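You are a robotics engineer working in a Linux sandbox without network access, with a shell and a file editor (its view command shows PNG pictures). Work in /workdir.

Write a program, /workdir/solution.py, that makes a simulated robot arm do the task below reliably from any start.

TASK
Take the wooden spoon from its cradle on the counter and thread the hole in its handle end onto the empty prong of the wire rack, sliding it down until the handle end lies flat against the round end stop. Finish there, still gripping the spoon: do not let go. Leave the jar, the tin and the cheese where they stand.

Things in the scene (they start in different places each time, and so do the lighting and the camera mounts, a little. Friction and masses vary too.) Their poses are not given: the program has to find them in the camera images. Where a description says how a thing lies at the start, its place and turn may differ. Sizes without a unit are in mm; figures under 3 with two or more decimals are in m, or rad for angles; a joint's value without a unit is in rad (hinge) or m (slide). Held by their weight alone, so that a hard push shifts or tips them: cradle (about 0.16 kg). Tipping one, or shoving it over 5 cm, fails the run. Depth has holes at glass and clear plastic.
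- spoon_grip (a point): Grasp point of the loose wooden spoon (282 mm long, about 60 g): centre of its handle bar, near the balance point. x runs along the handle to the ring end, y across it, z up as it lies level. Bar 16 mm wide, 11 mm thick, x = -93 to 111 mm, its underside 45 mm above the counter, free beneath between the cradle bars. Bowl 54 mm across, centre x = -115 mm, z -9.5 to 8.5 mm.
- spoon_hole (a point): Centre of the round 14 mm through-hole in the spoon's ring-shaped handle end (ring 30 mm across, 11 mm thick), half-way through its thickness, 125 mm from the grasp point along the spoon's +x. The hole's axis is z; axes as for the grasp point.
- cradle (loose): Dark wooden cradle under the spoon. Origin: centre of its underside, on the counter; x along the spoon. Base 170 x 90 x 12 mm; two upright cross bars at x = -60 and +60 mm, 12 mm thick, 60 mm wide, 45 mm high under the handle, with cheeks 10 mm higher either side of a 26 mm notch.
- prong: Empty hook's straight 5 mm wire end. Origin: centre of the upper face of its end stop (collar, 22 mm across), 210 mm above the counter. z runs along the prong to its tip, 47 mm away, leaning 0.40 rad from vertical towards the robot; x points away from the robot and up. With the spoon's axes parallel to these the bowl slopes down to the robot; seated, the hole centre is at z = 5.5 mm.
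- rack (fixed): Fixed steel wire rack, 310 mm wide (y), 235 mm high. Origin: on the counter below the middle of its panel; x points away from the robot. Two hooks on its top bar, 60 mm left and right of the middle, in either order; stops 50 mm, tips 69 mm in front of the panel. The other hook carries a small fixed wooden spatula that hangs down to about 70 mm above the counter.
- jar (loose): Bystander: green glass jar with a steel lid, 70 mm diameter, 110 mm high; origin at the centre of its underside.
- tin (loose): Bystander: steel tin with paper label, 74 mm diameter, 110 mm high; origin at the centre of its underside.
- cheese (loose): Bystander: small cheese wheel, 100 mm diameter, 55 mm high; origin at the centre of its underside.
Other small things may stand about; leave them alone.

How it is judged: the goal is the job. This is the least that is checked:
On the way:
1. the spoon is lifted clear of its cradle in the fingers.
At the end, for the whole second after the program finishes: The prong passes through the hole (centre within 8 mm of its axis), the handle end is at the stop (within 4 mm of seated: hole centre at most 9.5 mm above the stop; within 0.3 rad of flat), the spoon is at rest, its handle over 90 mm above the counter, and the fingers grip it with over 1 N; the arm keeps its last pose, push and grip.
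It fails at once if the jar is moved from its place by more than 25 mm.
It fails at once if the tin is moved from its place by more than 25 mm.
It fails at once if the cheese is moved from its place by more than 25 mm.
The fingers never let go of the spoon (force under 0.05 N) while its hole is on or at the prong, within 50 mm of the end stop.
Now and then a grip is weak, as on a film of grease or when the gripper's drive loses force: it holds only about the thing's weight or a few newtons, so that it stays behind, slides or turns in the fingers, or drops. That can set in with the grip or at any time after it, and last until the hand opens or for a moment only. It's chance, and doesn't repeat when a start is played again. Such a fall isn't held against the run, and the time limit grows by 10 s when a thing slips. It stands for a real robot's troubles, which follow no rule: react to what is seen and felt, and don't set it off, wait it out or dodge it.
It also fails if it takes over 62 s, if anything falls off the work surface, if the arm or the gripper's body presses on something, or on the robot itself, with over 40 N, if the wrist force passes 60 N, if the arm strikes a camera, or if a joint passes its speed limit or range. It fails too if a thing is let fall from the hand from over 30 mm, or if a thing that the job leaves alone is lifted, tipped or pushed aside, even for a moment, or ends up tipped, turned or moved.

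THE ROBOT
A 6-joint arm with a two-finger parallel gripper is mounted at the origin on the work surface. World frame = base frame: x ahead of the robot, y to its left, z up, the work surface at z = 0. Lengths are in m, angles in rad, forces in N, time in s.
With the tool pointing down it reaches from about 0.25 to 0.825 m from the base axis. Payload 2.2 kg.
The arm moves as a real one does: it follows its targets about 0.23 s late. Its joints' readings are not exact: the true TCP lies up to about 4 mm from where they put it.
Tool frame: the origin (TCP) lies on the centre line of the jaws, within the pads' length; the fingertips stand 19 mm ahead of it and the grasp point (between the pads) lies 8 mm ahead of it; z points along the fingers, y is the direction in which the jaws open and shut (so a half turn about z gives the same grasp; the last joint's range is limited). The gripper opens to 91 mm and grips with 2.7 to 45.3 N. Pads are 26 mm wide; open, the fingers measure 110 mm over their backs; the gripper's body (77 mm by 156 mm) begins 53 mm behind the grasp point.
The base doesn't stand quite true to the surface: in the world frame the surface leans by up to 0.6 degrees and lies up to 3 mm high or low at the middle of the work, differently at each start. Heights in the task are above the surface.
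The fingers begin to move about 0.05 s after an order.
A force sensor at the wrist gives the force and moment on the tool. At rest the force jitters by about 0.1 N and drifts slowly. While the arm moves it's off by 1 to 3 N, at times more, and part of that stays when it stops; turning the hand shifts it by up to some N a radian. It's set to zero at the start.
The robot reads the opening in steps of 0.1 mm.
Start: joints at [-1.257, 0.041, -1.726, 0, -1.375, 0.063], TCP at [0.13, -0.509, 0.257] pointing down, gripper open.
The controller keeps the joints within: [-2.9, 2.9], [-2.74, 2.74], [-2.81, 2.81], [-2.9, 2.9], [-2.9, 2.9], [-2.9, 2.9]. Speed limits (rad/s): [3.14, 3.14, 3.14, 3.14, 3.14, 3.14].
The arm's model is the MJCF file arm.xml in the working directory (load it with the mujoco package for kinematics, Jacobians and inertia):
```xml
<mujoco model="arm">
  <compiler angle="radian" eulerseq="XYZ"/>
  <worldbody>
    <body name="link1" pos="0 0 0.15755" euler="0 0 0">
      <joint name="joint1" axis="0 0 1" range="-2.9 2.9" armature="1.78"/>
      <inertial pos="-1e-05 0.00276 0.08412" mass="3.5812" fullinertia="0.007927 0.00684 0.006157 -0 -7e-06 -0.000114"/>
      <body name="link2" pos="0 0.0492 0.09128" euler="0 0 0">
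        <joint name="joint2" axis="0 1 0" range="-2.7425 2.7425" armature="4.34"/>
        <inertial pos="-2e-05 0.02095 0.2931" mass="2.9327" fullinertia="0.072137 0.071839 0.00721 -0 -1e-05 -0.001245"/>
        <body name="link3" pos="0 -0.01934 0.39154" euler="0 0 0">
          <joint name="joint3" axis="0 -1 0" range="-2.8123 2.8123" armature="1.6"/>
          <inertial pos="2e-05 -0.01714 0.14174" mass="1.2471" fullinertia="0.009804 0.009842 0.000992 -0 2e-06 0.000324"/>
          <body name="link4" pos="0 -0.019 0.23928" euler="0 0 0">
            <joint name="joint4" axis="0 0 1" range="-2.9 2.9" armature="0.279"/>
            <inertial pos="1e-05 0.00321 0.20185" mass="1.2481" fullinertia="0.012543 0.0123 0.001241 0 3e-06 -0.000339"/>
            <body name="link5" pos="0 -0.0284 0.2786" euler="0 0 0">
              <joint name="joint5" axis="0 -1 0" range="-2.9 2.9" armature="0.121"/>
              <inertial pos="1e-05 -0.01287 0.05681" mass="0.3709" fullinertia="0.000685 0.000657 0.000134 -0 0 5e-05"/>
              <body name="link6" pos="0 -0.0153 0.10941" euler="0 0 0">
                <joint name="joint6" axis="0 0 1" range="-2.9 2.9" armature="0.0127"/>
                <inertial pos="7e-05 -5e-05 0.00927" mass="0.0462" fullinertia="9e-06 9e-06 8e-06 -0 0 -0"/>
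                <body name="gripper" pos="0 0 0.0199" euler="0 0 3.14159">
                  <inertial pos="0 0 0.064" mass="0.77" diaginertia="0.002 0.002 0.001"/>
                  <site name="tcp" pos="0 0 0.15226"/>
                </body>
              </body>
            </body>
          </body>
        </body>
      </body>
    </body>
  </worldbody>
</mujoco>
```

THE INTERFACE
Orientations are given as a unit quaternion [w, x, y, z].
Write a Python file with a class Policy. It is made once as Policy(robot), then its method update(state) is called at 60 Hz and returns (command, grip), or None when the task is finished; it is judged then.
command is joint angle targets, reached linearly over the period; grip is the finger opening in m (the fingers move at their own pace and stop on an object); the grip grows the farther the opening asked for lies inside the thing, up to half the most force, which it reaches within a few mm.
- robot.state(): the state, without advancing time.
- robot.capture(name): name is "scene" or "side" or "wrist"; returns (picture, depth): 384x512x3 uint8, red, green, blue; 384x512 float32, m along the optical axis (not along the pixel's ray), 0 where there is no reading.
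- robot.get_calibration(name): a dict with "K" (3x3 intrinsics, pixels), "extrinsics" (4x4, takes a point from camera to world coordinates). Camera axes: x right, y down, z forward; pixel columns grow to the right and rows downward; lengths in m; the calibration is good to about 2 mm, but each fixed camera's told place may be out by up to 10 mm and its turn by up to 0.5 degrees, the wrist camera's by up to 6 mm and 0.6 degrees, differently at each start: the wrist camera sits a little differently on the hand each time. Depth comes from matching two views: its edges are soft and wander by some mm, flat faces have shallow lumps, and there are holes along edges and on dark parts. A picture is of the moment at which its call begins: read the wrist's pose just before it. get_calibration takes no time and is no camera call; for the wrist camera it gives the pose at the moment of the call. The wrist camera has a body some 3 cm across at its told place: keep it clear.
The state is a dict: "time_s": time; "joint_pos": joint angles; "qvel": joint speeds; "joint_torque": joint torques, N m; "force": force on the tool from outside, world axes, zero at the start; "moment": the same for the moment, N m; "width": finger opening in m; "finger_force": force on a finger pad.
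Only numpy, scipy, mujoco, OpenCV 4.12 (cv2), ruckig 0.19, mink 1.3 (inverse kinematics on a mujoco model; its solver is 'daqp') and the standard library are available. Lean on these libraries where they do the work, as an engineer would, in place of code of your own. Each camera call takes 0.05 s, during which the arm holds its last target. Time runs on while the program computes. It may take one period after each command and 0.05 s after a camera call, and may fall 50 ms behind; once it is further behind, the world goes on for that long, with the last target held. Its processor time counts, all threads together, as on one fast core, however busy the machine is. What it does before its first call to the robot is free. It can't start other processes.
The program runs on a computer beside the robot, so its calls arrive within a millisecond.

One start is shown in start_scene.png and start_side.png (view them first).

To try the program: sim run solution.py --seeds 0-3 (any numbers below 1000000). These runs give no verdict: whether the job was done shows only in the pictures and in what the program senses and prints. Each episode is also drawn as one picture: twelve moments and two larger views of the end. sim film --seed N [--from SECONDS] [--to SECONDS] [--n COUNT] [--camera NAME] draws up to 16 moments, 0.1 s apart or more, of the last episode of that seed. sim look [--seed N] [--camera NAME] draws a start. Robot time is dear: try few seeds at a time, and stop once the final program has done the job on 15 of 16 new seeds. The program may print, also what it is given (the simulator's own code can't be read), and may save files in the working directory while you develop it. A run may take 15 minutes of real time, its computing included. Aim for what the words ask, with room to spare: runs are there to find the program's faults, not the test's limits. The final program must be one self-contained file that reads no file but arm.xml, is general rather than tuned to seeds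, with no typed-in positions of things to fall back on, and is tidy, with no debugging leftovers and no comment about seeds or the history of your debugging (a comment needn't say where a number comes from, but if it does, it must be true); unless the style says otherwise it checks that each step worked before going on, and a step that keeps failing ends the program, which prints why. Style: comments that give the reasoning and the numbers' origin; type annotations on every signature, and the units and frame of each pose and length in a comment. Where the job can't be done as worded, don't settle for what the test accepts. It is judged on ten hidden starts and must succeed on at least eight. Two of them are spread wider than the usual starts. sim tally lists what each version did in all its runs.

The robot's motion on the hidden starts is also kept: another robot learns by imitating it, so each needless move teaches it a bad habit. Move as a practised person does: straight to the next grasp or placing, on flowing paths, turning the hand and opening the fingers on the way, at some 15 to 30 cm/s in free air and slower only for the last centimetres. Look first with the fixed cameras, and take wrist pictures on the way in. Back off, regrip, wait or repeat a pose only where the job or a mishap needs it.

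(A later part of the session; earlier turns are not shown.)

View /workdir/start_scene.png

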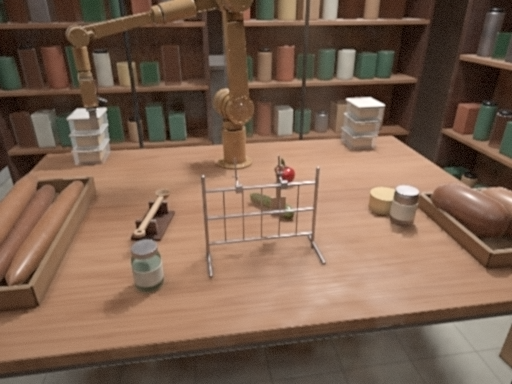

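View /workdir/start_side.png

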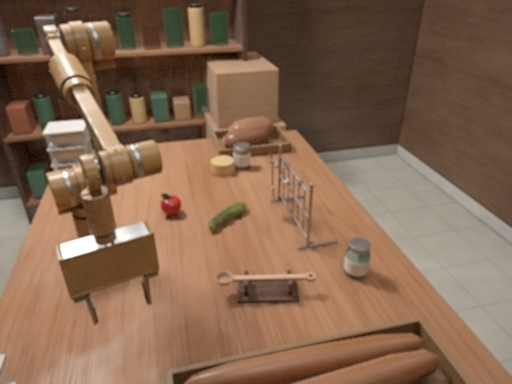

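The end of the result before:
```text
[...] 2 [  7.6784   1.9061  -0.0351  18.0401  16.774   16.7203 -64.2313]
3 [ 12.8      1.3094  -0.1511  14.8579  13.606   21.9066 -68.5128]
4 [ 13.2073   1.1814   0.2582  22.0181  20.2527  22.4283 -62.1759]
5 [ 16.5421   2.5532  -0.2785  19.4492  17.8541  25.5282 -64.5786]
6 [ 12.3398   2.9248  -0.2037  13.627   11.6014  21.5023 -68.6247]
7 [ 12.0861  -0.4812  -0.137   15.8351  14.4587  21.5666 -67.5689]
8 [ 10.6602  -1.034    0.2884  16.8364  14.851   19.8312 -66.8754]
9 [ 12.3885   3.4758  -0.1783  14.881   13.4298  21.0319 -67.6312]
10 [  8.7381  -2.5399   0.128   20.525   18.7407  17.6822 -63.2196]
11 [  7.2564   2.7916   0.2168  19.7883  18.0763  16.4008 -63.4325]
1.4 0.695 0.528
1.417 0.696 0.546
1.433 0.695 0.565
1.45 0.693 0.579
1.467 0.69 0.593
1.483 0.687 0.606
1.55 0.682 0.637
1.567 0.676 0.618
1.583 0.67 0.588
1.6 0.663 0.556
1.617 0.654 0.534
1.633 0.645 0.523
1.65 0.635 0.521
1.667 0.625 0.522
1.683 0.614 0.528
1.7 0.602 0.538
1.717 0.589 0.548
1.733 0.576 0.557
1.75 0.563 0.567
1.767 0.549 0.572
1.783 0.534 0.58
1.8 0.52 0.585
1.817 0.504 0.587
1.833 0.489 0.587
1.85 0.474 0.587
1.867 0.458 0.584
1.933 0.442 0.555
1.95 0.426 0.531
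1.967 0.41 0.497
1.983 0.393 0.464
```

```bash
cd /workdir; cat > solution.py <<'E'
"""Take the wooden spoon from its cradle and thread it onto the rack's empty prong.

The fixed cameras give the spoon and the prong to about 2 cm. The wrist camera refines
both on the way in and keeps watching the spoon in the fingers. Hole and prong are thus
measured by the same camera at the same hand orientation, so its mounting error and the
arm's own error cancel, which the 4.5 mm of play between prong and hole calls for.

Units are m, rad, s and N. A "pose" is a 4x4 matrix that takes points from the thing's own
frame, as the task defines it, to the frame named with it. A "hand vector" is the TCP's
(x, y, z, yaw, pitch) in the world; at positive pitch the fingers lean towards tool +x.
"""
from __future__ import annotations

from dataclasses import dataclass
from typing import Any, Callable, Generator, Optional

import cv2
import mink
import mujoco
import numpy as np
import ruckig
from scipy.spatial.transform import Rotation

Array = np.ndarray
Steps = Generator[None, None, None]  # a behaviour: it yields once per control period
Outline = Callable[[Array, Array], Array]  # signed distance (m) to a shape, negative inside

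# From the task's description (m, rad, s).
PERIOD = 1 / 60
CAPTURE_TIME = 0.05
ARM_LAG = 0.23
TIME_LIMIT = 62.0
HOLE_X = 0.125  # spoon frame
HALF_THICKNESS = 0.0055  # of the bar and the ring
CRADLE_HEIGHT = 0.045  # of the bar's underside above the counter
PRONG_LEAN = 0.40
PRONG_LENGTH = 0.047
STOP_RADIUS = 0.011
STOP_X, STOP_Y, STOP_Z = -0.050, 0.060, 0.210  # rack frame; the hooks are at +-STOP_Y
RACK_HALF_WIDTH = 0.155
FINGERTIP_Z = 0.019  # tool frame

# The grip. The wrist camera sees only 11 degrees past the fingers' direction, so the hole
# is in its picture only if the hand leans and grips a little towards the ring. More lean
# would bring joint 5 near its singularity at the rack; more offset would twist the grip.
GRIP_LEAN = 0.22  # rad
GRIP_X = 0.020  # m, spoon frame; the pads stay 20 mm clear of the cradle's cross bar
GRIP_Z = 0.004  # m, tool frame: the bar's centre, well inside the pads
OPEN, SHUT = 0.050, 0.006  # m; SHUT is far enough inside the bar for the full 22 N
FIRM_FORCE = 12.0  # N, about half of that
LEAST_FORCE = 2.0  # N, twice what the finish asks for

# Motion.
FREE_SPEED = 0.27  # m/s
NEAR_SPEED = 0.16  # m/s, coming down onto the spoon or the cradle
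THREAD_SPEED = 0.07  # m/s
ACCELERATION, JERK = 0.8, 4.0  # m/s^2, m/s^3
TURN_LEVER = 0.25  # m of path that count as much as one rad of turn
APPROACH_HEIGHT = 0.09  # m above the grasp, from where the hand comes straight down
HOVER_Z = 0.085  # m, hole in the prong frame: the ring passes 30 mm over both prongs' tips
PRESS = 0.0015  # m past seated, more than the measuring error, so that the ring touches
LOOK_INTERVAL = 0.25  # s between wrist pictures
BUMP_FORCE = 15.0  # N of change, well over the sensor's errors and under the 40 N limit
MAX_TRIES = 4


class Failure(Exception):
    """The job cannot go on."""


class Mishap(Exception):
    """A step did not work, and the spoon has to be gripped afresh."""


# ---------------------------------------------------------------- geometry


def make_pose(position: Any, yaw: float = 0.0, pitch: float = 0.0) -> Array:
    """Pose at `position` (m) whose x axis heads along `yaw` and rises by `pitch` (rad)."""
    pose = np.eye(4)
    pose[:3, :3] = Rotation.from_euler("ZY", [yaw, -pitch]).as_matrix()
    pose[:3, 3] = position
    return pose


def heading(pose: Array) -> tuple[float, float]:
    """Yaw and pitch (rad) of a pose's x axis."""
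    return float(np.arctan2(pose[1, 0], pose[0, 0])), float(np.arcsin(pose[2, 0]))


def transform(pose: Array, points: Any) -> Array:
    """Take points (..., 3; m) from a pose's own frame to the frame it is given in."""
    return np.asarray(points) @ pose[:3, :3].T + pose[:3, 3]


def inside(points: Array, centre: Any, half_size: Any) -> Array:
    """Those of the points (N, 3) that lie in a box; all in m, in one frame."""
    return points[np.all(np.abs(points - centre) < half_size, axis=1)]


# The "palm" frame is the tool frame turned over (z up when the fingers point down), so that
# a held spoon's pose in it is a small yaw and pitch, as on the counter.
TURN_OVER = np.diag([1.0, -1.0, -1.0, 1.0])
HOLE = np.array([HOLE_X, 0.0, 0.0])  # m, spoon frame


def palm_pose(hand: Array) -> Array:
    """World pose of the palm frame for a hand vector."""
    return make_pose(hand[:3], hand[3], hand[4])


def hand_placing(held: Array, point: Array, target: Array) -> Array:
    """Hand vector that puts `point` (m, spoon frame) of a spoon with palm pose `held` at
    the origin of the world pose `target`, with the spoon's x axis along the target's."""
    yaw, pitch = heading(target @ np.linalg.inv(held))
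    offset = transform(make_pose(np.zeros(3), yaw, pitch) @ held, point)
    return np.r_[target[:3, 3] - offset, yaw, pitch]


def shift_between(first: Array, second: Array) -> float:
    """How far (m) the hole moves between two poses of the spoon in one frame."""
    return float(np.linalg.norm(transform(first, HOLE) - transform(second, HOLE)))


def handle_outline(x: Array, y: Array) -> Array:
    """The bar and the ring with its hole, seen along the spoon's z."""
    radius = np.hypot(x - HOLE_X, y)
    bar = np.maximum(np.abs(y) - 0.008, np.abs(x - 0.009) - 0.102)
    return np.minimum(bar, np.abs(radius - 0.011) - 0.004)


def spoon_outline(x: Array, y: Array) -> Array:
    """The whole spoon, seen along its z."""
    return np.minimum(handle_outline(x, y), np.hypot(x + 0.115, y) - 0.027)


# ---------------------------------------------------------------- seeing


@dataclass
class View:
    """One depth picture."""

    depth: Array  # m along the optical axis, 0 where there is no reading
    intrinsics: Array
    camera: Array  # world pose of the camera
    palm: Array  # world pose of the palm frame at that moment

    def points(self, frame: Array, step: int = 1, nearest: float = 0.0) -> Array:
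        """Every `step`th reading beyond `nearest` (m), as (N, 3) m in the world pose `frame`."""
        depth = self.depth[::step, ::step]
        rows, columns = np.nonzero(depth > nearest)
        rays = np.c_[columns * step, rows * step, np.ones(len(rows))]
        rays = rays @ np.linalg.inv(self.intrinsics).T
        return transform(np.linalg.inv(frame) @ self.camera, rays * depth[rows, columns, None])

    def surface(self, frame: Array, xs: Array, ys: Array, tolerance: float) -> Array:
        """Map over the grid `ys` by `xs` (m) in the z = 0 plane of the world pose `frame`:
        +1 where a surface lies within `tolerance` (m) of the plane, -1 where the camera sees
        past it, and 0 where it cannot tell (hidden, no reading, outside the picture)."""
        x, y = np.meshgrid(xs, ys)
        to_camera = np.linalg.inv(self.camera) @ frame
        pixels = transform(to_camera, np.dstack([x, y, 0 * x])) @ self.intrinsics.T
        plane_depth = np.maximum(pixels[..., 2], 1e-3)
        where = (pixels[..., :2] / plane_depth[..., None]).astype(np.float32)
        depth = cv2.remap(self.depth, where, None, cv2.INTER_NEAREST)
        height = np.linalg.inv(to_camera)[2, 3] * (1 - depth / plane_depth)
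        evidence = (np.abs(height) < tolerance).astype(np.float32) - (height < -tolerance)
        return evidence * (depth > 0)


def match_outline(evidence: Array, xs: Array, ys: Array, outline: Outline, reach: float,
                  flank: float, yaws: Any = (0.0,)) -> tuple[float, Array]:
    """Best fit of a shape, at most `reach` (m) from its origin, to a map as from
    View.surface. The shape should be filled and a band `flank` (m) wide around it empty.
    Returns the score (1 is perfect) and the shape's pose in the map's frame."""
    cell = xs[1] - xs[0]
    half = int((reach + flank) / cell) + 1
    u, v = np.meshgrid(*2 * [np.arange(-half, half + 1) * cell])
    fits = []
    for yaw in yaws:
        distance = outline(u * np.cos(yaw) + v * np.sin(yaw), v * np.cos(yaw) - u * np.sin(yaw))
        filled, empty = distance < 0, (distance > cell / 2) & (distance < flank)
        kernel = (filled / filled.sum() - empty / empty.sum()).astype(np.float32) / 2
        scores = cv2.filter2D(evidence, -1, kernel, borderType=cv2.BORDER_CONSTANT)
        _, score, _, (column, row) = cv2.minMaxLoc(scores)
        fits.append((score, xs[column], ys[row], yaw))
    score, x, y, yaw = max(fits)
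    return score, make_pose([x, y, 0.0], yaw)


def fit_line(points: Array) -> tuple[float, float]:
    """Offset (m) and slope of the line through points (N, 2; m), heedless of stray ones."""
    dx, dy, x, y = cv2.fitLine(points.astype(np.float32) * 1000, cv2.DIST_L1, 0, 0.01, 0.001).ravel()
    slope = float(dy / dx) if dx else 0.0
    return float(y - slope * x) / 1000, slope


def find_counter(view: View) -> Array:
    """World pose of the counter (z up from its surface) as this camera sees it. Heights
    taken from it are free of the camera's errors in height and tilt."""
    # Within the arm's reach, and within the heights that those errors can cause.
    points = inside(view.points(np.eye(4), 4), [0.5, 0.0, 0.0], [0.4, 0.6, 0.025])
    if len(points) < 500:
        raise Failure("a fixed camera does not see the counter")
    for _ in range(4):
        basis = np.c_[points[:, :2], np.ones(len(points))]
        plane = np.linalg.lstsq(basis, points[:, 2], rcond=None)[0]
        residual = points[:, 2] - basis @ plane
        points = points[np.abs(residual) < 2.5 * residual.std()]
    counter = make_pose([0.0, 0.0, plane[2]])
    counter[:3, :3] = Rotation.from_rotvec([plane[1], -plane[0], 0.0]).as_matrix()
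    return counter


def survey_spoon(view: View) -> tuple[float, Array]:
    """Score and rough world pose of the spoon in its cradle, from a fixed camera."""
    height = CRADLE_HEIGHT + HALF_THICKNESS
    plane = find_counter(view) @ make_pose([0.0, 0.0, height])
    xs, ys = np.arange(0.05, 0.95, 0.005), np.arange(-0.7, 0.7, 0.005)  # the arm's reach
    evidence = view.surface(plane, xs, ys, 0.015)
    score, pose = match_outline(evidence, xs, ys, spoon_outline, 0.142, 0.02,
                                np.arange(-np.pi, np.pi, 0.1))
    pose[2, 3] = height
    return score, pose


def survey_prong(view: View) -> Optional[tuple[Array, Array]]:
    """Rough world poses of the rack and of its empty prong, from a fixed camera."""
    points = inside(view.points(find_counter(view)), [0.6, 0.1, 0.155], [0.35, 0.55, 0.085])
    upper = points[points[:, 2] > 0.14]  # only the rack stands taller than the jar and the tin
    # From above the panel is a line of the rack's width with nothing beside it.
    cell = 0.004
    xs, ys = np.arange(0.25, 0.95, cell), np.arange(-0.45, 0.65, cell)
    edges = [np.r_[axis, axis[-1] + cell] - cell / 2 for axis in (ys, xs)]
    filled = np.histogram2d(upper[:, 1], upper[:, 0], edges)[0] > 0
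    score, rack = match_outline(
        filled.astype(np.float32) * 2 - 1, xs, ys,
        lambda x, y: np.maximum(np.abs(x) - 0.006, np.abs(y) - RACK_HALF_WIDTH),
        RACK_HALF_WIDTH, 0.02, np.arange(-0.8, 0.8, 0.04))
    if score < 0.12:
        return None
    # Its two posts are the ends of that line.
    panel = inside(transform(np.linalg.inv(rack), upper), [0, 0, 0.2], [0.012, 0.2, 0.1])
    ends = np.percentile(panel[:, 1], [1, 99])
    if abs(ends[1] - ends[0] - 2 * RACK_HALF_WIDTH) > 0.04:
        return None
    rack = rack @ make_pose([0.0, ends.mean(), 0.0])
    # The spatula fills the space under one stop.
    local = transform(np.linalg.inv(rack), points)
    under = {y: len(inside(local, [STOP_X - 0.007, y, 0.125], [0.018, 0.025, 0.045]))
             for y in (-STOP_Y, STOP_Y)}
    empty_y = min(under, key=under.get)
    if under[-empty_y] < 2 * under[empty_y] + 10:
        return None
    return rack, rack @ make_pose([STOP_X, empty_y, STOP_Z], 0.0, PRONG_LEAN)


def find_mount_error(view: View, width: float) -> Array:
    """Where (m, palm frame) the wrist camera sees the TCP, judged from the fingers, which
    are open by `width` (m). With a true mount this would be zero."""
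    points = view.points(view.palm)
    fingers = [inside(points, [0.0, side * (width / 2 + 0.004), 0.005], [0.025, 0.02, 0.012])
               for side in (-1, 1)]
    if min(map(len, fingers)) < 200:
        raise Failure("the wrist camera does not see the fingers")
    front = np.percentile(np.vstack(fingers)[:, 0], 80)  # the faces turned to the camera
    pads = [np.median(f[np.abs(f[:, 0] - front + 0.011) < 0.007, 1]) for f in fingers]
    middle = np.mean(pads)
    faces = np.vstack([inside(points, [front, middle + side * (width / 2 + 0.004), -0.012],
                              [0.002, 0.006, 0.023]) for side in (-1, 1)])
    tip = np.percentile(faces[:, 2], 1)
    # On average over many mounts, these faces read 11.5 mm from the TCP, and the tips 1 mm short.
    return np.array([front - 0.0115, middle, tip + FINGERTIP_Z - 0.001])


def fit_ring(view: View, guess: Array, slide: float) -> Optional[Array]:
    """World pose of the spoon from its ring, given a world pose `guess` that has the bar's
    plane and direction right and is off by at most `slide` (m) along it."""
    top = guess @ make_pose([HOLE_X, 0.0, HALF_THICKNESS])
    xs, ys = np.arange(-slide - 0.025, slide + 0.025, 0.0005), np.arange(-0.025, 0.025, 0.0005)
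    score, ring = match_outline(
        view.surface(top, xs, ys, 0.0025), xs, ys,
        lambda x, y: np.maximum(handle_outline(x + HOLE_X, y), -0.022 - x), 0.022, 0.004)
    # A plain bar scores up to 0.4, and a ring half out of the picture about 0.6.
    return guess @ ring if score > 0.5 else None


def find_lying_spoon(view: View, near: Array, radius: float, yaws: Array) -> Optional[Array]:
    """World pose of the spoon lying within `radius` (m) of the world point `near`, headed
    along one of `yaws` (rad), from the wrist camera. It may lie on anything, and aslant."""
    cell, half = 0.003, radius + 0.15
    frame = make_pose([near[0], near[1], 0.0])
    # The hand fills the first 0.17 m in front of the camera.
    points = inside(view.points(frame, nearest=0.17), [0, 0, 0.05], [half, half, 0.08])
    xs = np.arange(-half, half + cell, cell)
    heights = np.full((len(xs), len(xs)), -1.0, np.float32)
    columns, rows = np.rint((points[:, :2] + half) / cell).astype(int).T
    np.maximum.at(heights, (rows, columns), points[:, 2].astype(np.float32))
    seen = heights > -1
    # The spoon is raised above its surroundings and nowhere as wide as this 63 mm square.
    ground = cv2.morphologyEx(np.where(seen, heights, np.float32(0.2)), cv2.MORPH_OPEN, np.ones((21, 21)))
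    evidence = (np.where(heights - ground > 0.006, 1, -1) * seen).astype(np.float32)
    score, pose = match_outline(evidence, xs, xs, spoon_outline, 0.142, 0.012, yaws)
    if score < 0.35:
        return None
    # The bar's top face gives height and pitch; then its middle line gives side and yaw.
    bar = inside(transform(np.linalg.inv(pose), points), [0.015, 0, 0.05], [0.085, 0.003, 0.08])
    if len(bar) < 100:
        return None
    height, slope = fit_line(bar[:, [0, 2]])
    pose = pose @ make_pose([0.0, 0.0, height], 0.0, np.arctan(slope))
    top = inside(transform(np.linalg.inv(pose), points), [0.015, 0, 0], [0.085, 0.013, 0.003])
    slices = [top[np.abs(top[:, 0] - x) < 0.005, 1] for x in np.arange(-0.06, 0.1, 0.01)]
    middles = [(x, np.median(y)) for x, y in zip(np.arange(-0.06, 0.1, 0.01), slices) if len(y) > 30]
    if len(middles) < 6:
        return None
    side, slope = fit_line(np.array(middles))
    pose = pose @ make_pose([0.0, side, -HALF_THICKNESS], np.arctan(slope))
    return fit_ring(view, frame @ pose, 0.03)


def find_held_bar(view: View) -> Optional[Array]:
    """Palm pose of the bar between the fingers, right in all but the slide along it."""
    strip = inside(view.points(view.palm), [0.06, 0.0, 0.01], [0.055, 0.004, 0.08])
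    close = strip[np.hypot(strip[:, 0], strip[:, 2]) < 0.04]  # only the spoon can be here
    close = close[close[:, 2] < 0.035]
    if len(close) < 100:
        return None
    height, slope = fit_line(close[:, [0, 2]])
    top = strip[np.abs(strip[:, 2] - height - slope * strip[:, 0]) < 0.004 * np.hypot(1, slope)]
    if len(top) < 300:
        return None
    height, slope = fit_line(top[:, [0, 2]])
    return make_pose([0.0, 0.0, height], 0.0, np.arctan(slope)) @ make_pose([-GRIP_X, 0, -HALF_THICKNESS])


def find_prong(view: View, guess: Array) -> Optional[Array]:
    """World pose of the empty prong from the wrist camera, within 35 mm of the pose `guess`."""
    points = inside(view.points(guess), [0.02, 0.0, 0.0], [0.07, 0.11, 0.065])
    # The wire stands alone above the stop, so from above it is the densest spot there.
    wire = inside(points, [0.0, 0.0, 0.04], [0.035, 0.035, 0.017])
    if len(wire) < 15:
        return None
    neighbours = (np.linalg.norm(wire[:, None, :2] - wire[None, ::4, :2], axis=2) < 0.003).sum(axis=0)
    axis = wire[::4][np.argmax(neighbours), :2]
    radius = np.linalg.norm(points[:, :2] - axis, axis=1)
    collar = points[(radius > 0.005) & (radius < 0.009) & (np.abs(points[:, 2]) < 0.025), 2]
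    if len(collar) < 60:
        return None
    local = make_pose([*axis, np.median(collar)])
    xs = np.arange(-0.025, 0.025, 0.0005)
    score, disc = match_outline(view.surface(guess @ local, xs, xs, 0.0025), xs, xs,
                                lambda x, y: np.hypot(x, y) - STOP_RADIUS, STOP_RADIUS, 0.005)
    if score < 0.65 or np.linalg.norm(disc[:2, 3]) > 0.004:  # partly hidden, or not a bare stop
        return None
    stop = transform(guess @ local, disc[:3, 3])
    # The top bar, 50 mm behind the stop and about 15 mm lower, gives the rack's yaw.
    yaw = heading(guess)[0]
    level = transform(np.linalg.inv(make_pose(stop, yaw)) @ guess, points)
    bar = inside(level, [-STOP_X, 0.0, -0.013], [0.012, 0.08, 0.008])
    bar = bar[np.abs(bar[:, 1]) > 0.015]  # without the hook's clamp
    if len(bar) > 200 and np.ptp(bar[:, 1]) > 0.08:
        yaw -= np.arctan(fit_line(bar[:, [1, 0]])[1])
    return make_pose(stop, yaw, PRONG_LEAN)


def wire_in_hole(view: View, held: Array) -> bool:
    """Whether the prong stands out of the hole of the spoon with palm pose `held`."""
    points = view.points(view.palm @ held)
    return len(inside(points, [HOLE_X, 0.0, 0.02], [0.008, 0.008, 0.011])) > 20


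# ---------------------------------------------------------------- moving


class Path:
    """The hand's commanded path: a sum of straight, jerk-limited strokes. Strokes that
    overlap in time round off their corner, and a correction is one more small stroke, so
    the hand never has to stop between them."""

    def __init__(self, hand: Array) -> None:
        self.origin = hand.copy()  # hand vector before the strokes
        self.goal = hand.copy()  # hand vector after them
        self.strokes: list[tuple[float, ruckig.Trajectory, Array]] = []
        self.end = 0.0  # s, when the last stroke ends

    def add(self, change: Array, speed: float, start: float) -> float:
        """Change the hand vector at up to `speed` (m/s) from `start` (s); returns the end (s)."""
        length = max(np.linalg.norm(change[:3]), TURN_LEVER * np.linalg.norm(change[3:]))
        if length < 1e-5:
            return start
        request, profile = ruckig.InputParameter(1), ruckig.Trajectory(1)
        request.current_position, request.target_position = [0.0], [length]
        request.max_velocity, request.max_acceleration, request.max_jerk = [speed], [ACCELERATION], [JERK]
        ruckig.Ruckig(1).calculate(request, profile)
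        self.strokes.append((start, profile, change / length))
        self.goal = self.goal + change
        self.end = max(self.end, start + profile.duration)
        return start + profile.duration

    def go(self, hand: Array, speed: float, start: float) -> float:
        """As `add`, but to a hand vector."""
        return self.add(hand - self.goal, speed, start)

    def at(self, time: float) -> Array:
        """The hand vector at `time` (s)."""
        hand = self.origin.copy()
        for start, profile, direction in self.strokes:
            if time > start:
                hand += direction * profile.at_time(min(time - start, profile.duration))[0][0]
        return hand


def rise(height: float) -> Array:
    """Change of a hand vector straight up by `height` (m)."""
    return np.array([0.0, 0.0, height, 0.0, 0.0])


class Kinematics:
    """Between joint angles (rad) and the hand's world pose."""

    def __init__(self) -> None:
        model = mujoco.MjModel.from_xml_path("arm.xml")
        self.measured = mink.Configuration(model)
        self.commanded = mink.Configuration(model)
        self.task = mink.FrameTask("tcp", "site", position_cost=1.0, orientation_cost=0.3)
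        # 60 % of the joints' speed limit, and a margin inside their ranges.
        self.limits = [mink.VelocityLimit(model, {f"joint{i}": 1.9 for i in range(1, 7)}),
                       mink.ConfigurationLimit(model, min_distance_from_limits=0.04)]

    def palm(self, joints: Array) -> Array:
        """World pose of the palm frame."""
        self.measured.update(joints)
        return self.measured.get_transform_frame_to_world("tcp", "site").as_matrix() @ TURN_OVER

    def joints(self, hand: Array, duration: float) -> Array:
        """Joint targets for a hand vector, `duration` (s) after the previous ones."""
        self.task.set_target(mink.SE3.from_matrix(palm_pose(hand) @ TURN_OVER))
        for _ in range(2):
            velocity = mink.solve_ik(self.commanded, [self.task], duration / 2, "daqp",
                                     damping=1e-5, limits=self.limits)
            self.commanded.integrate_inplace(velocity, duration / 2)
        return self.commanded.q.copy()


# ---------------------------------------------------------------- the job


class Policy:
    """Runs the job as one script that is resumed every control period."""

    def __init__(self, robot: Any) -> None:
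        self.robot = robot
        self.kinematics = Kinematics()
        self.state = robot.state()
        self.kinematics.commanded.update(self.state["joint_pos"])
        palm = self.palm()
        self.path = Path(np.r_[palm[:3, 3], heading(palm)])
        self.opening = self.state["width"]  # m, asked of the fingers
        self.lead = 0.0  # s by which the next target runs ahead of the path
        self.aimed_at = self.now()  # s, the path's time of the last target
        self.looked_at = -np.inf  # s, the last wrist picture
        self.usual_force = self.state["force"]  # N, world axes, slowly following the sensor
        self.mount_error = np.zeros(3)  # m, palm frame
        self.rack = self.prong = self.spoon = np.eye(4)  # world poses; the spoon's as it last lay
        self.cradled: Optional[Array] = None  # world pose of the spoon in its cradle
        self.held = self.gripped = np.eye(4)  # palm poses of the spoon: now, and when gripped
        self.script = self.run()

    def update(self, state: dict[str, Any]) -> Optional[tuple[Array, float]]:
        """Next joint targets (rad) and finger opening (m), or None at the end."""
        self.state = state
        self.usual_force = self.usual_force + (state["force"] - self.usual_force) * PERIOD
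        try:
            next(self.script)
        except StopIteration:
            return None
        except Failure as failure:
            print(f"Giving up: {failure}.")
            return None
        time = self.now() + PERIOD + self.lead
        joints = self.kinematics.joints(self.path.at(time), np.clip(time - self.aimed_at, PERIOD, 0.1))
        self.aimed_at, self.lead = time, 0.0
        return joints, self.opening

    # ---- sensing and waiting

    def now(self) -> float:
        """The time (s)."""
        return self.state["time_s"]

    def palm(self) -> Array:
        """Measured world pose of the palm frame."""
        return self.kinematics.palm(self.state["joint_pos"])

    def capture(self, name: str) -> View:
        """Take a picture with the named camera."""
        self.state = self.robot.state()
        palm, calibration = self.palm(), self.robot.get_calibration(name)
        _, depth = self.robot.capture(name)
        camera = np.array(calibration["extrinsics"], dtype=float)
        if name == "wrist":
            camera[:3, 3] -= palm[:3, :3] @ self.mount_error
        self.state = self.robot.state()
        return View(depth, np.array(calibration["K"]), camera, palm)

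    def look(self) -> Generator[None, None, View]:
        """Take a wrist picture on the move. The arm holds its target meanwhile, so that
        target is set to the middle of the pause, and the arm's lag smooths the pause away."""
        self.lead = CAPTURE_TIME / 2
        yield
        self.looked_at = self.now()
        return self.capture("wrist")

    def look_due(self) -> bool:
        """Whether it is time for the next wrist picture."""
        return self.now() - self.looked_at >= LOOK_INTERVAL

    def arrived(self, tolerance: float) -> bool:
        """Whether the TCP is within `tolerance` (m) of the path's end."""
        miss = np.linalg.norm(self.palm()[:3, 3] - self.path.goal[:3])
        if self.now() > self.path.end + 2.0 and miss >= tolerance:
            raise Failure("the arm does not get to where it is sent")
        return self.now() >= self.path.end and miss < tolerance

    def bumped(self) -> bool:
        """Whether the hand has run into something."""
        return np.linalg.norm(self.state["force"] - self.usual_force) > BUMP_FORCE

    def halt(self) -> None:
        """Drop the rest of the path. After a bump, go back to before the arm's lag."""
        self.path = Path(self.path.at(self.now() - (2 * ARM_LAG if self.bumped() else 0.0)))

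    def wait_until(self, time: float) -> Steps:
        """Follow the path until `time` (s)."""
        while self.now() < time:
            yield

    def holding(self) -> bool:
        """Whether the bar (16 mm wide) or the ring (30 mm) keeps the fingers apart."""
        return self.opening == SHUT and 0.009 < self.state["width"] < 0.034

    def track_spoon(self, view: View) -> bool:
        """Update the spoon's pose in the hand; returns whether the ring was seen."""
        bar = find_held_bar(view)
        if bar is None:
            return False
        spoon = fit_ring(view, view.palm @ bar, 0.06)
        self.held = bar if spoon is None else np.linalg.inv(view.palm) @ spoon
        return spoon is not None

    def watch_spoon(self, allowed_slip: float) -> Generator[None, None, Optional[View]]:
        """Let a period pass with the spoon in hand, and return the wrist picture if one was
        due. It is a mishap if the hole has moved by `allowed_slip` (m) since the grip."""
        if not self.holding():
            raise Mishap("the spoon has left the fingers")
        if self.bumped():
            raise Mishap("the hand has run into something")
        if not self.look_due():
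            yield
            return None
        view = yield from self.look()
        if not self.track_spoon(view) or shift_between(self.held, self.gripped) > allowed_slip:
            raise Mishap("the spoon has slipped in the fingers")
        return view

    # ---- the steps

    def run(self) -> Steps:
        """The whole job, with a fresh grip after each mishap."""
        self.survey()
        for attempt in range(MAX_TRIES):
            try:
                if attempt:
                    yield from self.recover()
                yield from self.reach()
                yield from self.grip()
                yield from self.carry()
                yield from self.thread()
                print("The spoon is threaded, seated and held.")
                return
            except Mishap as mishap:
                print(f"At {self.now():.1f} s {mishap}.")
                self.halt()
            if self.now() > TIME_LIMIT - 10.0:  # about what one more try takes
                raise Failure("there is no time for another try")
        raise Failure(f"{MAX_TRIES} tries have failed")

    def survey(self) -> None:
        """Find the spoon and the prong with the fixed cameras, and true up the wrist camera."""
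        scene, side = self.capture("scene"), self.capture("side")
        # Each is first sought by the camera that faces it broadside.
        found = survey_prong(scene) or survey_prong(side)
        if found is None:
            raise Failure("the fixed cameras show no rack with one empty hook")
        self.rack, self.prong = found
        score, self.spoon = survey_spoon(side)
        if score < 0.6:  # a clear view scores about 0.75
            score, self.spoon = max((score, self.spoon), survey_spoon(scene), key=lambda fit: fit[0])
        if score < 0.4:
            raise Failure("the fixed cameras show no spoon in a cradle")
        self.mount_error = find_mount_error(self.capture("wrist"), self.state["width"])

    def grasp_hand(self) -> Array:
        """Hand vector for gripping the spoon where it lies."""
        yaw, pitch = heading(self.spoon)
        held = make_pose([0.0, 0.0, -GRIP_Z], 0.0, -GRIP_LEAN) @ make_pose([-GRIP_X, 0.0, 0.0])
        return hand_placing(held, np.zeros(3), make_pose(self.spoon[:3, 3], yaw, pitch))

    def reach(self) -> Steps:
        """Sweep to above the spoon and down around its handle, aiming by the wrist camera."""
        self.opening = OPEN
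        above = self.path.go(self.grasp_hand() + rise(APPROACH_HEIGHT), FREE_SPEED, self.now())
        # The camera has the whole spoon before it for about the last half second of the sweep.
        yield from self.wait_until(above - 0.5)
        descending = False
        while not (descending and self.arrived(0.002)):
            if self.bumped():
                raise Mishap("the hand has run into something")
            height = self.palm()[2, 3] - self.grasp_hand()[2]
            if not self.look_due() or (descending and height < 0.05):
                yield
                continue
            view = yield from self.look()
            yaws = heading(self.spoon)[0] + np.arange(-0.15, 0.16, 0.03)
            spoon = find_lying_spoon(view, self.spoon[:3, 3], 0.04, yaws)
            if spoon is not None:
                self.spoon = spoon
                self.path.go(self.grasp_hand() + rise(0.0 if descending else APPROACH_HEIGHT),
                             NEAR_SPEED, self.now())
                if not descending:
                    self.path.add(rise(-APPROACH_HEIGHT), NEAR_SPEED, self.now())
                    descending = True
            elif not descending and self.now() > above + 1.0:
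                raise Mishap("the wrist camera does not find the spoon")
        if self.cradled is None:
            self.cradled = self.spoon

    def grip(self) -> Steps:
        """Shut the fingers and check that they hold the bar firmly."""
        self.opening = SHUT
        deadline = self.now() + 1.0  # they take about 0.45 s
        while self.state["finger_force"] < FIRM_FORCE or self.state["width"] > 0.02:
            if self.now() > deadline:
                raise Mishap("the fingers have no firm hold")
            yield
        if not self.track_spoon((yield from self.look())):
            raise Mishap("the ring is not seen ahead of the fingers")
        self.gripped = self.held

    def prong_hand(self, height: float, aside: float = 0.0) -> Array:
        """Hand vector that holds the spoon square to the prong, with the hole `height` (m)
        up its axis and `aside` (m) along its y."""
        return hand_placing(self.held, HOLE, self.prong @ make_pose([0.0, aside, height]))

    def carry(self) -> Steps:
        """Lift the spoon and bring its hole over the prong from the side: the handle hides
        the prong once they line up, so the prong is measured on the way."""
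        hover, start = self.prong_hand(HOVER_Z), self.now()
        lifted = self.path.add(rise(hover[2] - self.path.goal[2]), FREE_SPEED, start)
        # Tilt once clear of the cradle. The tilted handle is lower than the prongs' tips, so
        # if the hand is farther out than it will be at the rack, also draw it back now.
        beyond = max(0.0, (self.path.goal[:3] - hover[:3]) @ self.rack[:3, 0])
        tilt = np.r_[-beyond * self.rack[:3, 0], 0.0, hover[4] - self.path.goal[4]]
        self.path.add(tilt, NEAR_SPEED, start + 0.35)
        # Set off sideways once above the jar and the tin, or later if the rack is close by.
        hole = transform(np.linalg.inv(self.rack) @ self.spoon, HOLE)
        gap = np.hypot(max(0.0, -hole[0] - 0.1), max(0.0, abs(hole[1]) - RACK_HALF_WIDTH))
        over = self.path.go(hover, FREE_SPEED, lifted - min(0.65, 0.25 + gap / FREE_SPEED))

        prong_seen = False
        while self.now() < over - 0.25 or not prong_seen:
            # Near the cradle a fresh grip is quickly had, so less slip is put up with there.
            view = yield from self.watch_spoon(0.005 if self.now() < lifted else 0.015)
            if view is not None and self.now() > lifted:
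                prong = find_prong(view, self.prong)
                if prong is not None:
                    self.prong, prong_seen = prong, True
                self.path.go(self.prong_hand(HOVER_Z), NEAR_SPEED, self.now())
            if not prong_seen and self.now() > over + ARM_LAG:
                yield from self.seek_prong()
                prong_seen, over = True, self.path.go(self.prong_hand(HOVER_Z), NEAR_SPEED, self.now())

    def seek_prong(self) -> Steps:
        """The prong was missed on the way in: look at it from beside, towards the other hook."""
        inward = -np.sign(transform(np.linalg.inv(self.rack), self.prong[:3, 3])[1])
        for aside in (0.06 * inward, -0.06 * inward):
            end = self.path.go(self.prong_hand(HOVER_Z + 0.02, aside), NEAR_SPEED, self.now())
            while self.now() < end + 0.6:
                view = yield from self.watch_spoon(0.015)
                prong = None if view is None else find_prong(view, self.prong)
                if prong is not None:
                    self.prong = prong
                    return
        raise Failure("the wrist camera does not find the empty prong")

    def hole_on_prong(self) -> Array:
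        """The hole's centre (m) in the prong frame."""
        return transform(np.linalg.inv(self.prong) @ self.palm() @ self.held, HOLE)

    def thread(self) -> Steps:
        """Slide the ring down the prong onto the stop, and check the result."""
        self.path.go(self.prong_hand(HOVER_Z), NEAR_SPEED, self.now())
        self.path.go(self.prong_hand(HALF_THICKNESS - PRESS), THREAD_SPEED, self.now())
        aimed_with = self.held
        while not self.arrived(0.0005):
            view = yield from self.watch_spoon(0.025)
            if view is not None and shift_between(self.held, aimed_with) > 0.002:
                aimed_with = self.held
                self.path.go(self.prong_hand(HALF_THICKNESS - PRESS), THREAD_SPEED, self.now())
        view = yield from self.look()
        if not self.track_spoon(view) or not wire_in_hole(view, self.held):
            raise Mishap("the prong is not seen through the hole")
        if self.hole_on_prong()[2] > HALF_THICKNESS + 0.002:
            raise Mishap("the ring is not down on the stop")
        if self.state["finger_force"] < LEAST_FORCE:
            raise Mishap("the grip is too weak to finish with")

    def recover(self) -> Steps:
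        raise Failure("todo")
        yield
E
cat > off.py <<'E'
import pickle,time,numpy as np
from solution import *
import solution as S
np.set_printoptions(precision=4,suppress=True,linewidth=170)
kin=Kinematics()
mo=S.match_outline
scores=[]
def m2(*a,**k):
    r=mo(*a,**k);scores.append(round(r[0],2));return r
S.match_outline=m2
def V(c,z,st,err=np.zeros(3)):
    p=kin.palm(st['joint_pos']);cam=c['extrinsics'].copy();cam[:3,3]-=p[:3,:3]@err;return View(z,c['K'],cam,p)
def fmt(p): return None if p is None else np.r_[p[:3,3],heading(p)]
def sc():
    r=list(scores);scores.clear();return r
if __name__=='__main__':
  for s in range(12):
    d=pickle.load(open(f'd/p{s}.pkl','rb'));v={n:V(d[n][0][0],d[n][0][2],d['state']) for n in ['scene','side','wrist']}
    for n in ['scene','side']:
        t=time.time();r=survey_prong(v[n]);t1=time.time();sp=survey_spoon(v[n]);print(s,n,r and fmt(r[1]),fmt(sp[1]),sc(),round(t1-t,2),round(time.time()-t1,2))
  for s in (0,1):
    log,ims,pr,ry=pickle.load(open(f'd/e{s}.pkl','rb'))
    rack,prong=survey_prong(V(ims[0][2],ims[0][4],ims[0][1]));spoon=survey_spoon(V(ims[1][2],ims[1][4],ims[1][1]))[1]
    err=find_mount_error(V(ims[2][2],ims[2][4],ims[2][1]),ims[2][1]['width']);print(err,fmt(spoon),fmt(prong));sc()
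    for n,st,c,im,z in ims[3:-2]:
        v=V(c,z,st,err);t=time.time()
        if st['width']>.02: print(round(st['time_s'],1),'lying',fmt(find_lying_spoon(v,spoon[:3,3],.04,heading(spoon)[0]+np.arange(-.15,.16,.03))),sc(),round(time.time()-t,3))
        else:
            b=find_held_bar(v);r=fit_ring(v,v.palm@b,.06);h=np.linalg.inv(v.palm)@r
            print(round(st['time_s'],1),'held',transform(h,HOLE),np.array(heading(h)),'prong',fmt(find_prong(v,prong)),sc(),round(time.time()-t,3))
E
OMP_NUM_THREADS=1 python off.py
```

```text
0 scene [ 0.5763  0.1256  0.21   -0.2     0.4   ] [ 0.445  -0.305   0.0505 -0.2416 -0.    ] [0.2, 0.62] 0.37 0.45
0 side None [ 0.45   -0.3     0.0505 -0.2416 -0.    ] [0.27, 0.8] 0.35 0.42
1 scene [0.6    0.1764 0.21   0.     0.4   ] [ 0.485  -0.22    0.0505  0.0584  0.    ] [0.14, 0.61] 0.31 0.4
1 side [0.608  0.1613 0.21   0.     0.4   ] [ 0.49   -0.22    0.0505  0.0584  0.    ] [0.15, 0.75] 0.33 0.41
2 scene None [ 0.48   -0.18    0.0505 -0.2416 -0.    ] [0.2, 0.56] 0.33 0.41
2 side [ 0.6482  0.1298  0.21   -0.12    0.4   ] [ 0.505  -0.18    0.0505 -0.3416 -0.    ] [0.2, 0.8] 0.33 0.41
3 scene [0.636  0.0999 0.21   0.     0.4   ] [ 0.51   -0.23    0.0505 -0.0416 -0.    ] [0.22, 0.6] 0.32 0.41
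3 side None [ 0.525  -0.225   0.0505 -0.0416 -0.    ] [0.11, 0.77] 0.32 0.42
4 scene [ 0.6344  0.123   0.21   -0.04    0.4   ] [ 0.46   -0.335   0.0505 -0.7416 -0.    ] [0.19, 0.61] 0.33 0.39
4 side None [ 0.47   -0.33    0.0505 -0.8416 -0.    ] [0.16, 0.8] 0.31 0.39
5 scene [ 0.6112  0.1641  0.21   -0.08    0.4   ] [ 0.445  -0.31    0.0505 -0.2416 -0.    ] [0.14, 0.63] 0.32 0.38
5 side [ 0.6121  0.1838  0.21   -0.08    0.4   ] [ 0.445  -0.305   0.0505 -0.2416 -0.    ] [0.2, 0.77] 0.22 0.37
6 scene [0.5477 0.0231 0.21   0.12   0.4   ] [ 0.495  -0.22    0.0505 -0.1416 -0.    ] [0.16, 0.58] 0.29 0.36
6 side None [ 0.435  -0.2     0.0505 -0.1416 -0.    ] [0.18, 0.75] 0.3 0.36
7 scene [ 0.5708  0.1691  0.21   -0.12    0.4   ] [ 0.425  -0.11    0.0505 -0.1416 -0.    ] [0.15, 0.63] 0.29 0.37
7 side [ 0.5652  0.1729  0.21   -0.08    0.4   ] [ 0.425  -0.11    0.0505 -0.1416 -0.    ] [0.21, 0.73] 0.3 0.37
8 scene [ 0.6599  0.2028  0.21   -0.12    0.4   ] [ 0.54   -0.115   0.0505  0.1584  0.    ] [0.21, 0.58] 0.3 0.38
8 side [ 0.6613  0.2099  0.21   -0.08    0.4   ] [ 0.535  -0.12    0.0505  0.0584  0.    ] [0.2, 0.75] 0.31 0.39
9 scene [ 0.5353  0.06    0.21   -0.16    0.4   ] [ 0.405  -0.34    0.0505  0.0584  0.    ] [0.24, 0.58] 0.31 0.37
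9 side [ 0.5395  0.0771  0.21   -0.16    0.4   ] [ 0.41   -0.33    0.0505 -0.0416 -0.    ] [0.24, 0.72] 0.28 0.37
10 scene [ 0.6131  0.1356  0.21   -0.08    0.4   ] [ 0.54   -0.195   0.0505  0.0584  0.    ] [0.18, 0.61] 0.22 0.28
10 side [ 0.6148  0.1536  0.21   -0.04    0.4   ] [ 0.545  -0.195   0.0505  0.0584  0.    ] [0.22, 0.74] 0.21 0.28
11 scene None [ 0.345  -0.335   0.0505 -0.8416 -0.    ] [0.19, 0.64] 0.22 0.29
11 side [0.6366 0.0664 0.21   0.04   0.4   ] [ 0.35   -0.32    0.0505 -0.8416 -0.    ] [0.15, 0.78] 0.2 0.26
[-0.0024 -0.0031  0.0019] [ 0.45   -0.3     0.0505 -0.2416 -0.    ] [ 0.5763  0.1256  0.21   -0.2     0.4   ]
0.7 lying None [0.21] 0.058
1.1 lying None [0.26] 0.06
1.5 lying None [0.29] 0.061
1.9 lying [ 0.4546 -0.305   0.0542 -0.2396 -0.001 ] [0.41, 0.56] 0.115
2.2 lying [ 0.4538 -0.3047  0.0541 -0.2406 -0.0053] [0.52, 0.77] 0.104
2.6 lying [ 0.4538 -0.3047  0.0539 -0.2352 -0.0089] [0.54, 0.68] 0.115
3.0 lying [ 0.454  -0.3046  0.0539 -0.2406 -0.0112] [0.55, 0.61] 0.104
3.5 lying [ 0.4545 -0.3041  0.054  -0.2406 -0.0118] [0.54, 0.56] 0.111
3.9 lying [ 0.4545 -0.3046  0.054  -0.2459 -0.0123] [0.48, 0.59] 0.116
4.2 lying None [0.42, 0.1] 0.115
4.6 lying [ 0.4545 -0.3055  0.0538 -0.2391 -0.0075] [0.41, 0.76] 0.121
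4.7 lying [ 0.4545 -0.3054  0.0539 -0.2408 -0.008 ] [0.42, 0.78] 0.121
5.1 lying [ 0.454  -0.3054  0.0538 -0.2378 -0.0078] [0.41, 0.76] 0.121
5.5 lying [ 0.4544 -0.3056  0.0538 -0.239  -0.0078] [0.4, 0.78] 0.132
5.9 lying None [0.19] 0.068
6.3 lying None [0.18] 0.068
6.7 lying None [0.17] 0.067
7.1 held [ 0.1024  0.001  -0.0328] [-0.     -0.2309] prong None [0.63] 0.1
7.5 held [ 0.1029  0.001  -0.0329] [-0.     -0.2314] prong None [0.62] 0.101
8.0 held [ 0.1024  0.001  -0.0327] [ 0.     -0.2302] prong None [0.62] 0.1
8.6 held [ 0.1024  0.001  -0.0327] [ 0.     -0.2305] prong None [0.61] 0.101
9.5 held [ 0.1024  0.001  -0.0327] [ 0.     -0.2299] prong None [0.61] 0.105
10.1 held [ 0.1024  0.001  -0.0327] [-0.     -0.2309] prong None [0.6] 0.1
10.6 held [ 0.1024  0.001  -0.0327] [-0.     -0.2308] prong None [0.61] 0.1
11.2 held [ 0.1024  0.001  -0.0327] [ 0.     -0.2304] prong None [0.6] 0.098
11.5 held [ 0.1024  0.001  -0.0326] [-0.   -0.23] prong None [0.6] 0.099
11.8 held [ 0.1024  0.001  -0.0327] [ 0.   -0.23] prong [ 0.578   0.1197  0.2143 -0.2017  0.4   ] [0.6, 0.77] 0.109
12.1 held [ 0.1024  0.001  -0.0327] [-0.     -0.2301] prong [ 0.5773  0.1185  0.214  -0.2053  0.4   ] [0.6, 0.7] 0.116
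12.4 held [ 0.1029  0.001  -0.0328] [ 0.     -0.2306] prong [ 0.5781  0.1201  0.2139 -0.2037  0.4   ] [0.59, 0.72] 0.117
12.7 held [ 0.1024  0.001  -0.0327] [-0.     -0.2306] prong [ 0.5783  0.1202  0.214  -0.2011  0.4   ] [0.6, 0.72] 0.109
13.1 held [ 0.1024  0.001  -0.0327] [-0.     -0.2307] prong [ 0.5784  0.1204  0.2139 -0.1975  0.4   ] [0.6, 0.71] 0.124
13.4 held [ 0.1029  0.001  -0.0328] [-0.     -0.2304] prong [ 0.5784  0.1189  0.214  -0.2018  0.4   ] [0.59, 0.71] 0.116
13.7 held [ 0.1024  0.001  -0.0327] [-0.     -0.2301] prong None [0.58, 0.58] 0.104
14.0 held [ 0.1024  0.001  -0.0327] [-0.     -0.2308] prong None [0.6] 0.107
14.3 held [ 0.1024  0.001  -0.0327] [ 0.     -0.2302] prong None [0.6] 0.099
[-0.0014  0.0029  0.0023] [ 0.49   -0.22    0.0505  0.0584  0.    ] [0.6    0.1764 0.21   0.     0.4   ]
0.6 lying None [0.06] 0.063
1.0 lying None [0.07] 0.057
1.4 lying None [0.24] 0.059
1.8 lying None [0.38, 0.11] 0.107
2.1 lying [ 0.4841 -0.2169  0.0529  0.0766 -0.0139] [0.52, 0.72] 0.105
2.5 lying None [0.54, 0.49] 0.115
2.9 lying [ 0.4852 -0.2175  0.053   0.0787 -0.0178] [0.53, 0.54] 0.105
3.4 lying None [0.54, 0.49] 0.11
3.8 lying None [0.46, 0.23] 0.11
4.1 lying None [0.4, 0.1] 0.126
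4.5 lying [ 0.4856 -0.2173  0.0528  0.0767 -0.0144] [0.38, 0.76] 0.125
4.6 lying None [0.39, 0.08] 0.126
5.0 lying None [0.38, 0.08] 0.12
5.4 lying [ 0.486  -0.2173  0.0527  0.0773 -0.0156] [0.38, 0.77] 0.132
5.8 lying None [0.18] 0.071
6.2 lying None [0.18] 0.073
6.6 lying None [0.16] 0.066
7.0 held [ 0.1013  0.0005 -0.0341] [ 0.     -0.2372] prong None [0.64] 0.108
7.4 held [ 0.1012  0.0005 -0.0341] [ 0.     -0.2376] prong None [0.64] 0.104
7.9 held [ 0.1013  0.0005 -0.034 ] [-0.     -0.2364] prong None [0.64] 0.099
8.5 held [ 0.1013  0.0005 -0.0341] [-0.     -0.2364] prong None [0.64] 0.105
9.4 held [ 0.1008  0.0005 -0.034 ] [-0.     -0.2371] prong None [0.63] 0.098
10.0 held [ 0.1008  0.0005 -0.0339] [ 0.     -0.2366] prong None [0.62] 0.104
10.5 held [ 0.1013  0.001  -0.034 ] [ 0.     -0.2372] prong None [0.6] 0.102
11.1 held [ 0.1013  0.001  -0.034 ] [ 0.     -0.2368] prong None [0.61] 0.106
11.4 held [ 0.1008  0.0005 -0.0339] [-0.    -0.237] prong None [0.62] 0.105
11.7 held [ 0.1013  0.0005 -0.034 ] [-0.     -0.2371] prong [0.5977 0.1719 0.2089 0.005  0.4   ] [0.62, 0.73] 0.152
12.0 held [ 0.1008  0.0005 -0.0339] [ 0.     -0.2365] prong [0.5982 0.1725 0.2089 0.0105 0.4   ] [0.61, 0.72] 0.113
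12.3 held [ 0.1013  0.0005 -0.034 ] [-0.     -0.2365] prong [0.5975 0.171  0.2085 0.0119 0.4   ] [0.61, 0.68] 0.109
12.6 held [ 0.1013  0.0005 -0.034 ] [-0.     -0.2362] prong [0.5988 0.1703 0.2091 0.0132 0.4   ] [0.6, 0.68] 0.107
13.0 held [ 0.1008  0.0005 -0.0339] [ 0.     -0.2372] prong [0.5986 0.1703 0.209  0.0075 0.4   ] [0.61, 0.67] 0.111
13.3 held [ 0.1013  0.001  -0.034 ] [-0.     -0.2368] prong [0.5987 0.1705 0.2091 0.0098 0.4   ] [0.61, 0.68] 0.11
13.6 held [ 0.1013  0.0005 -0.034 ] [ 0.     -0.2367] prong None [0.6, 0.5] 0.104
13.9 held [ 0.1013  0.0005 -0.034 ] [-0.    -0.237] prong None [0.61] 0.098
14.2 held [ 0.1012  0.0005 -0.0341] [-0.     -0.2375] prong None [0.61] 0.095
```

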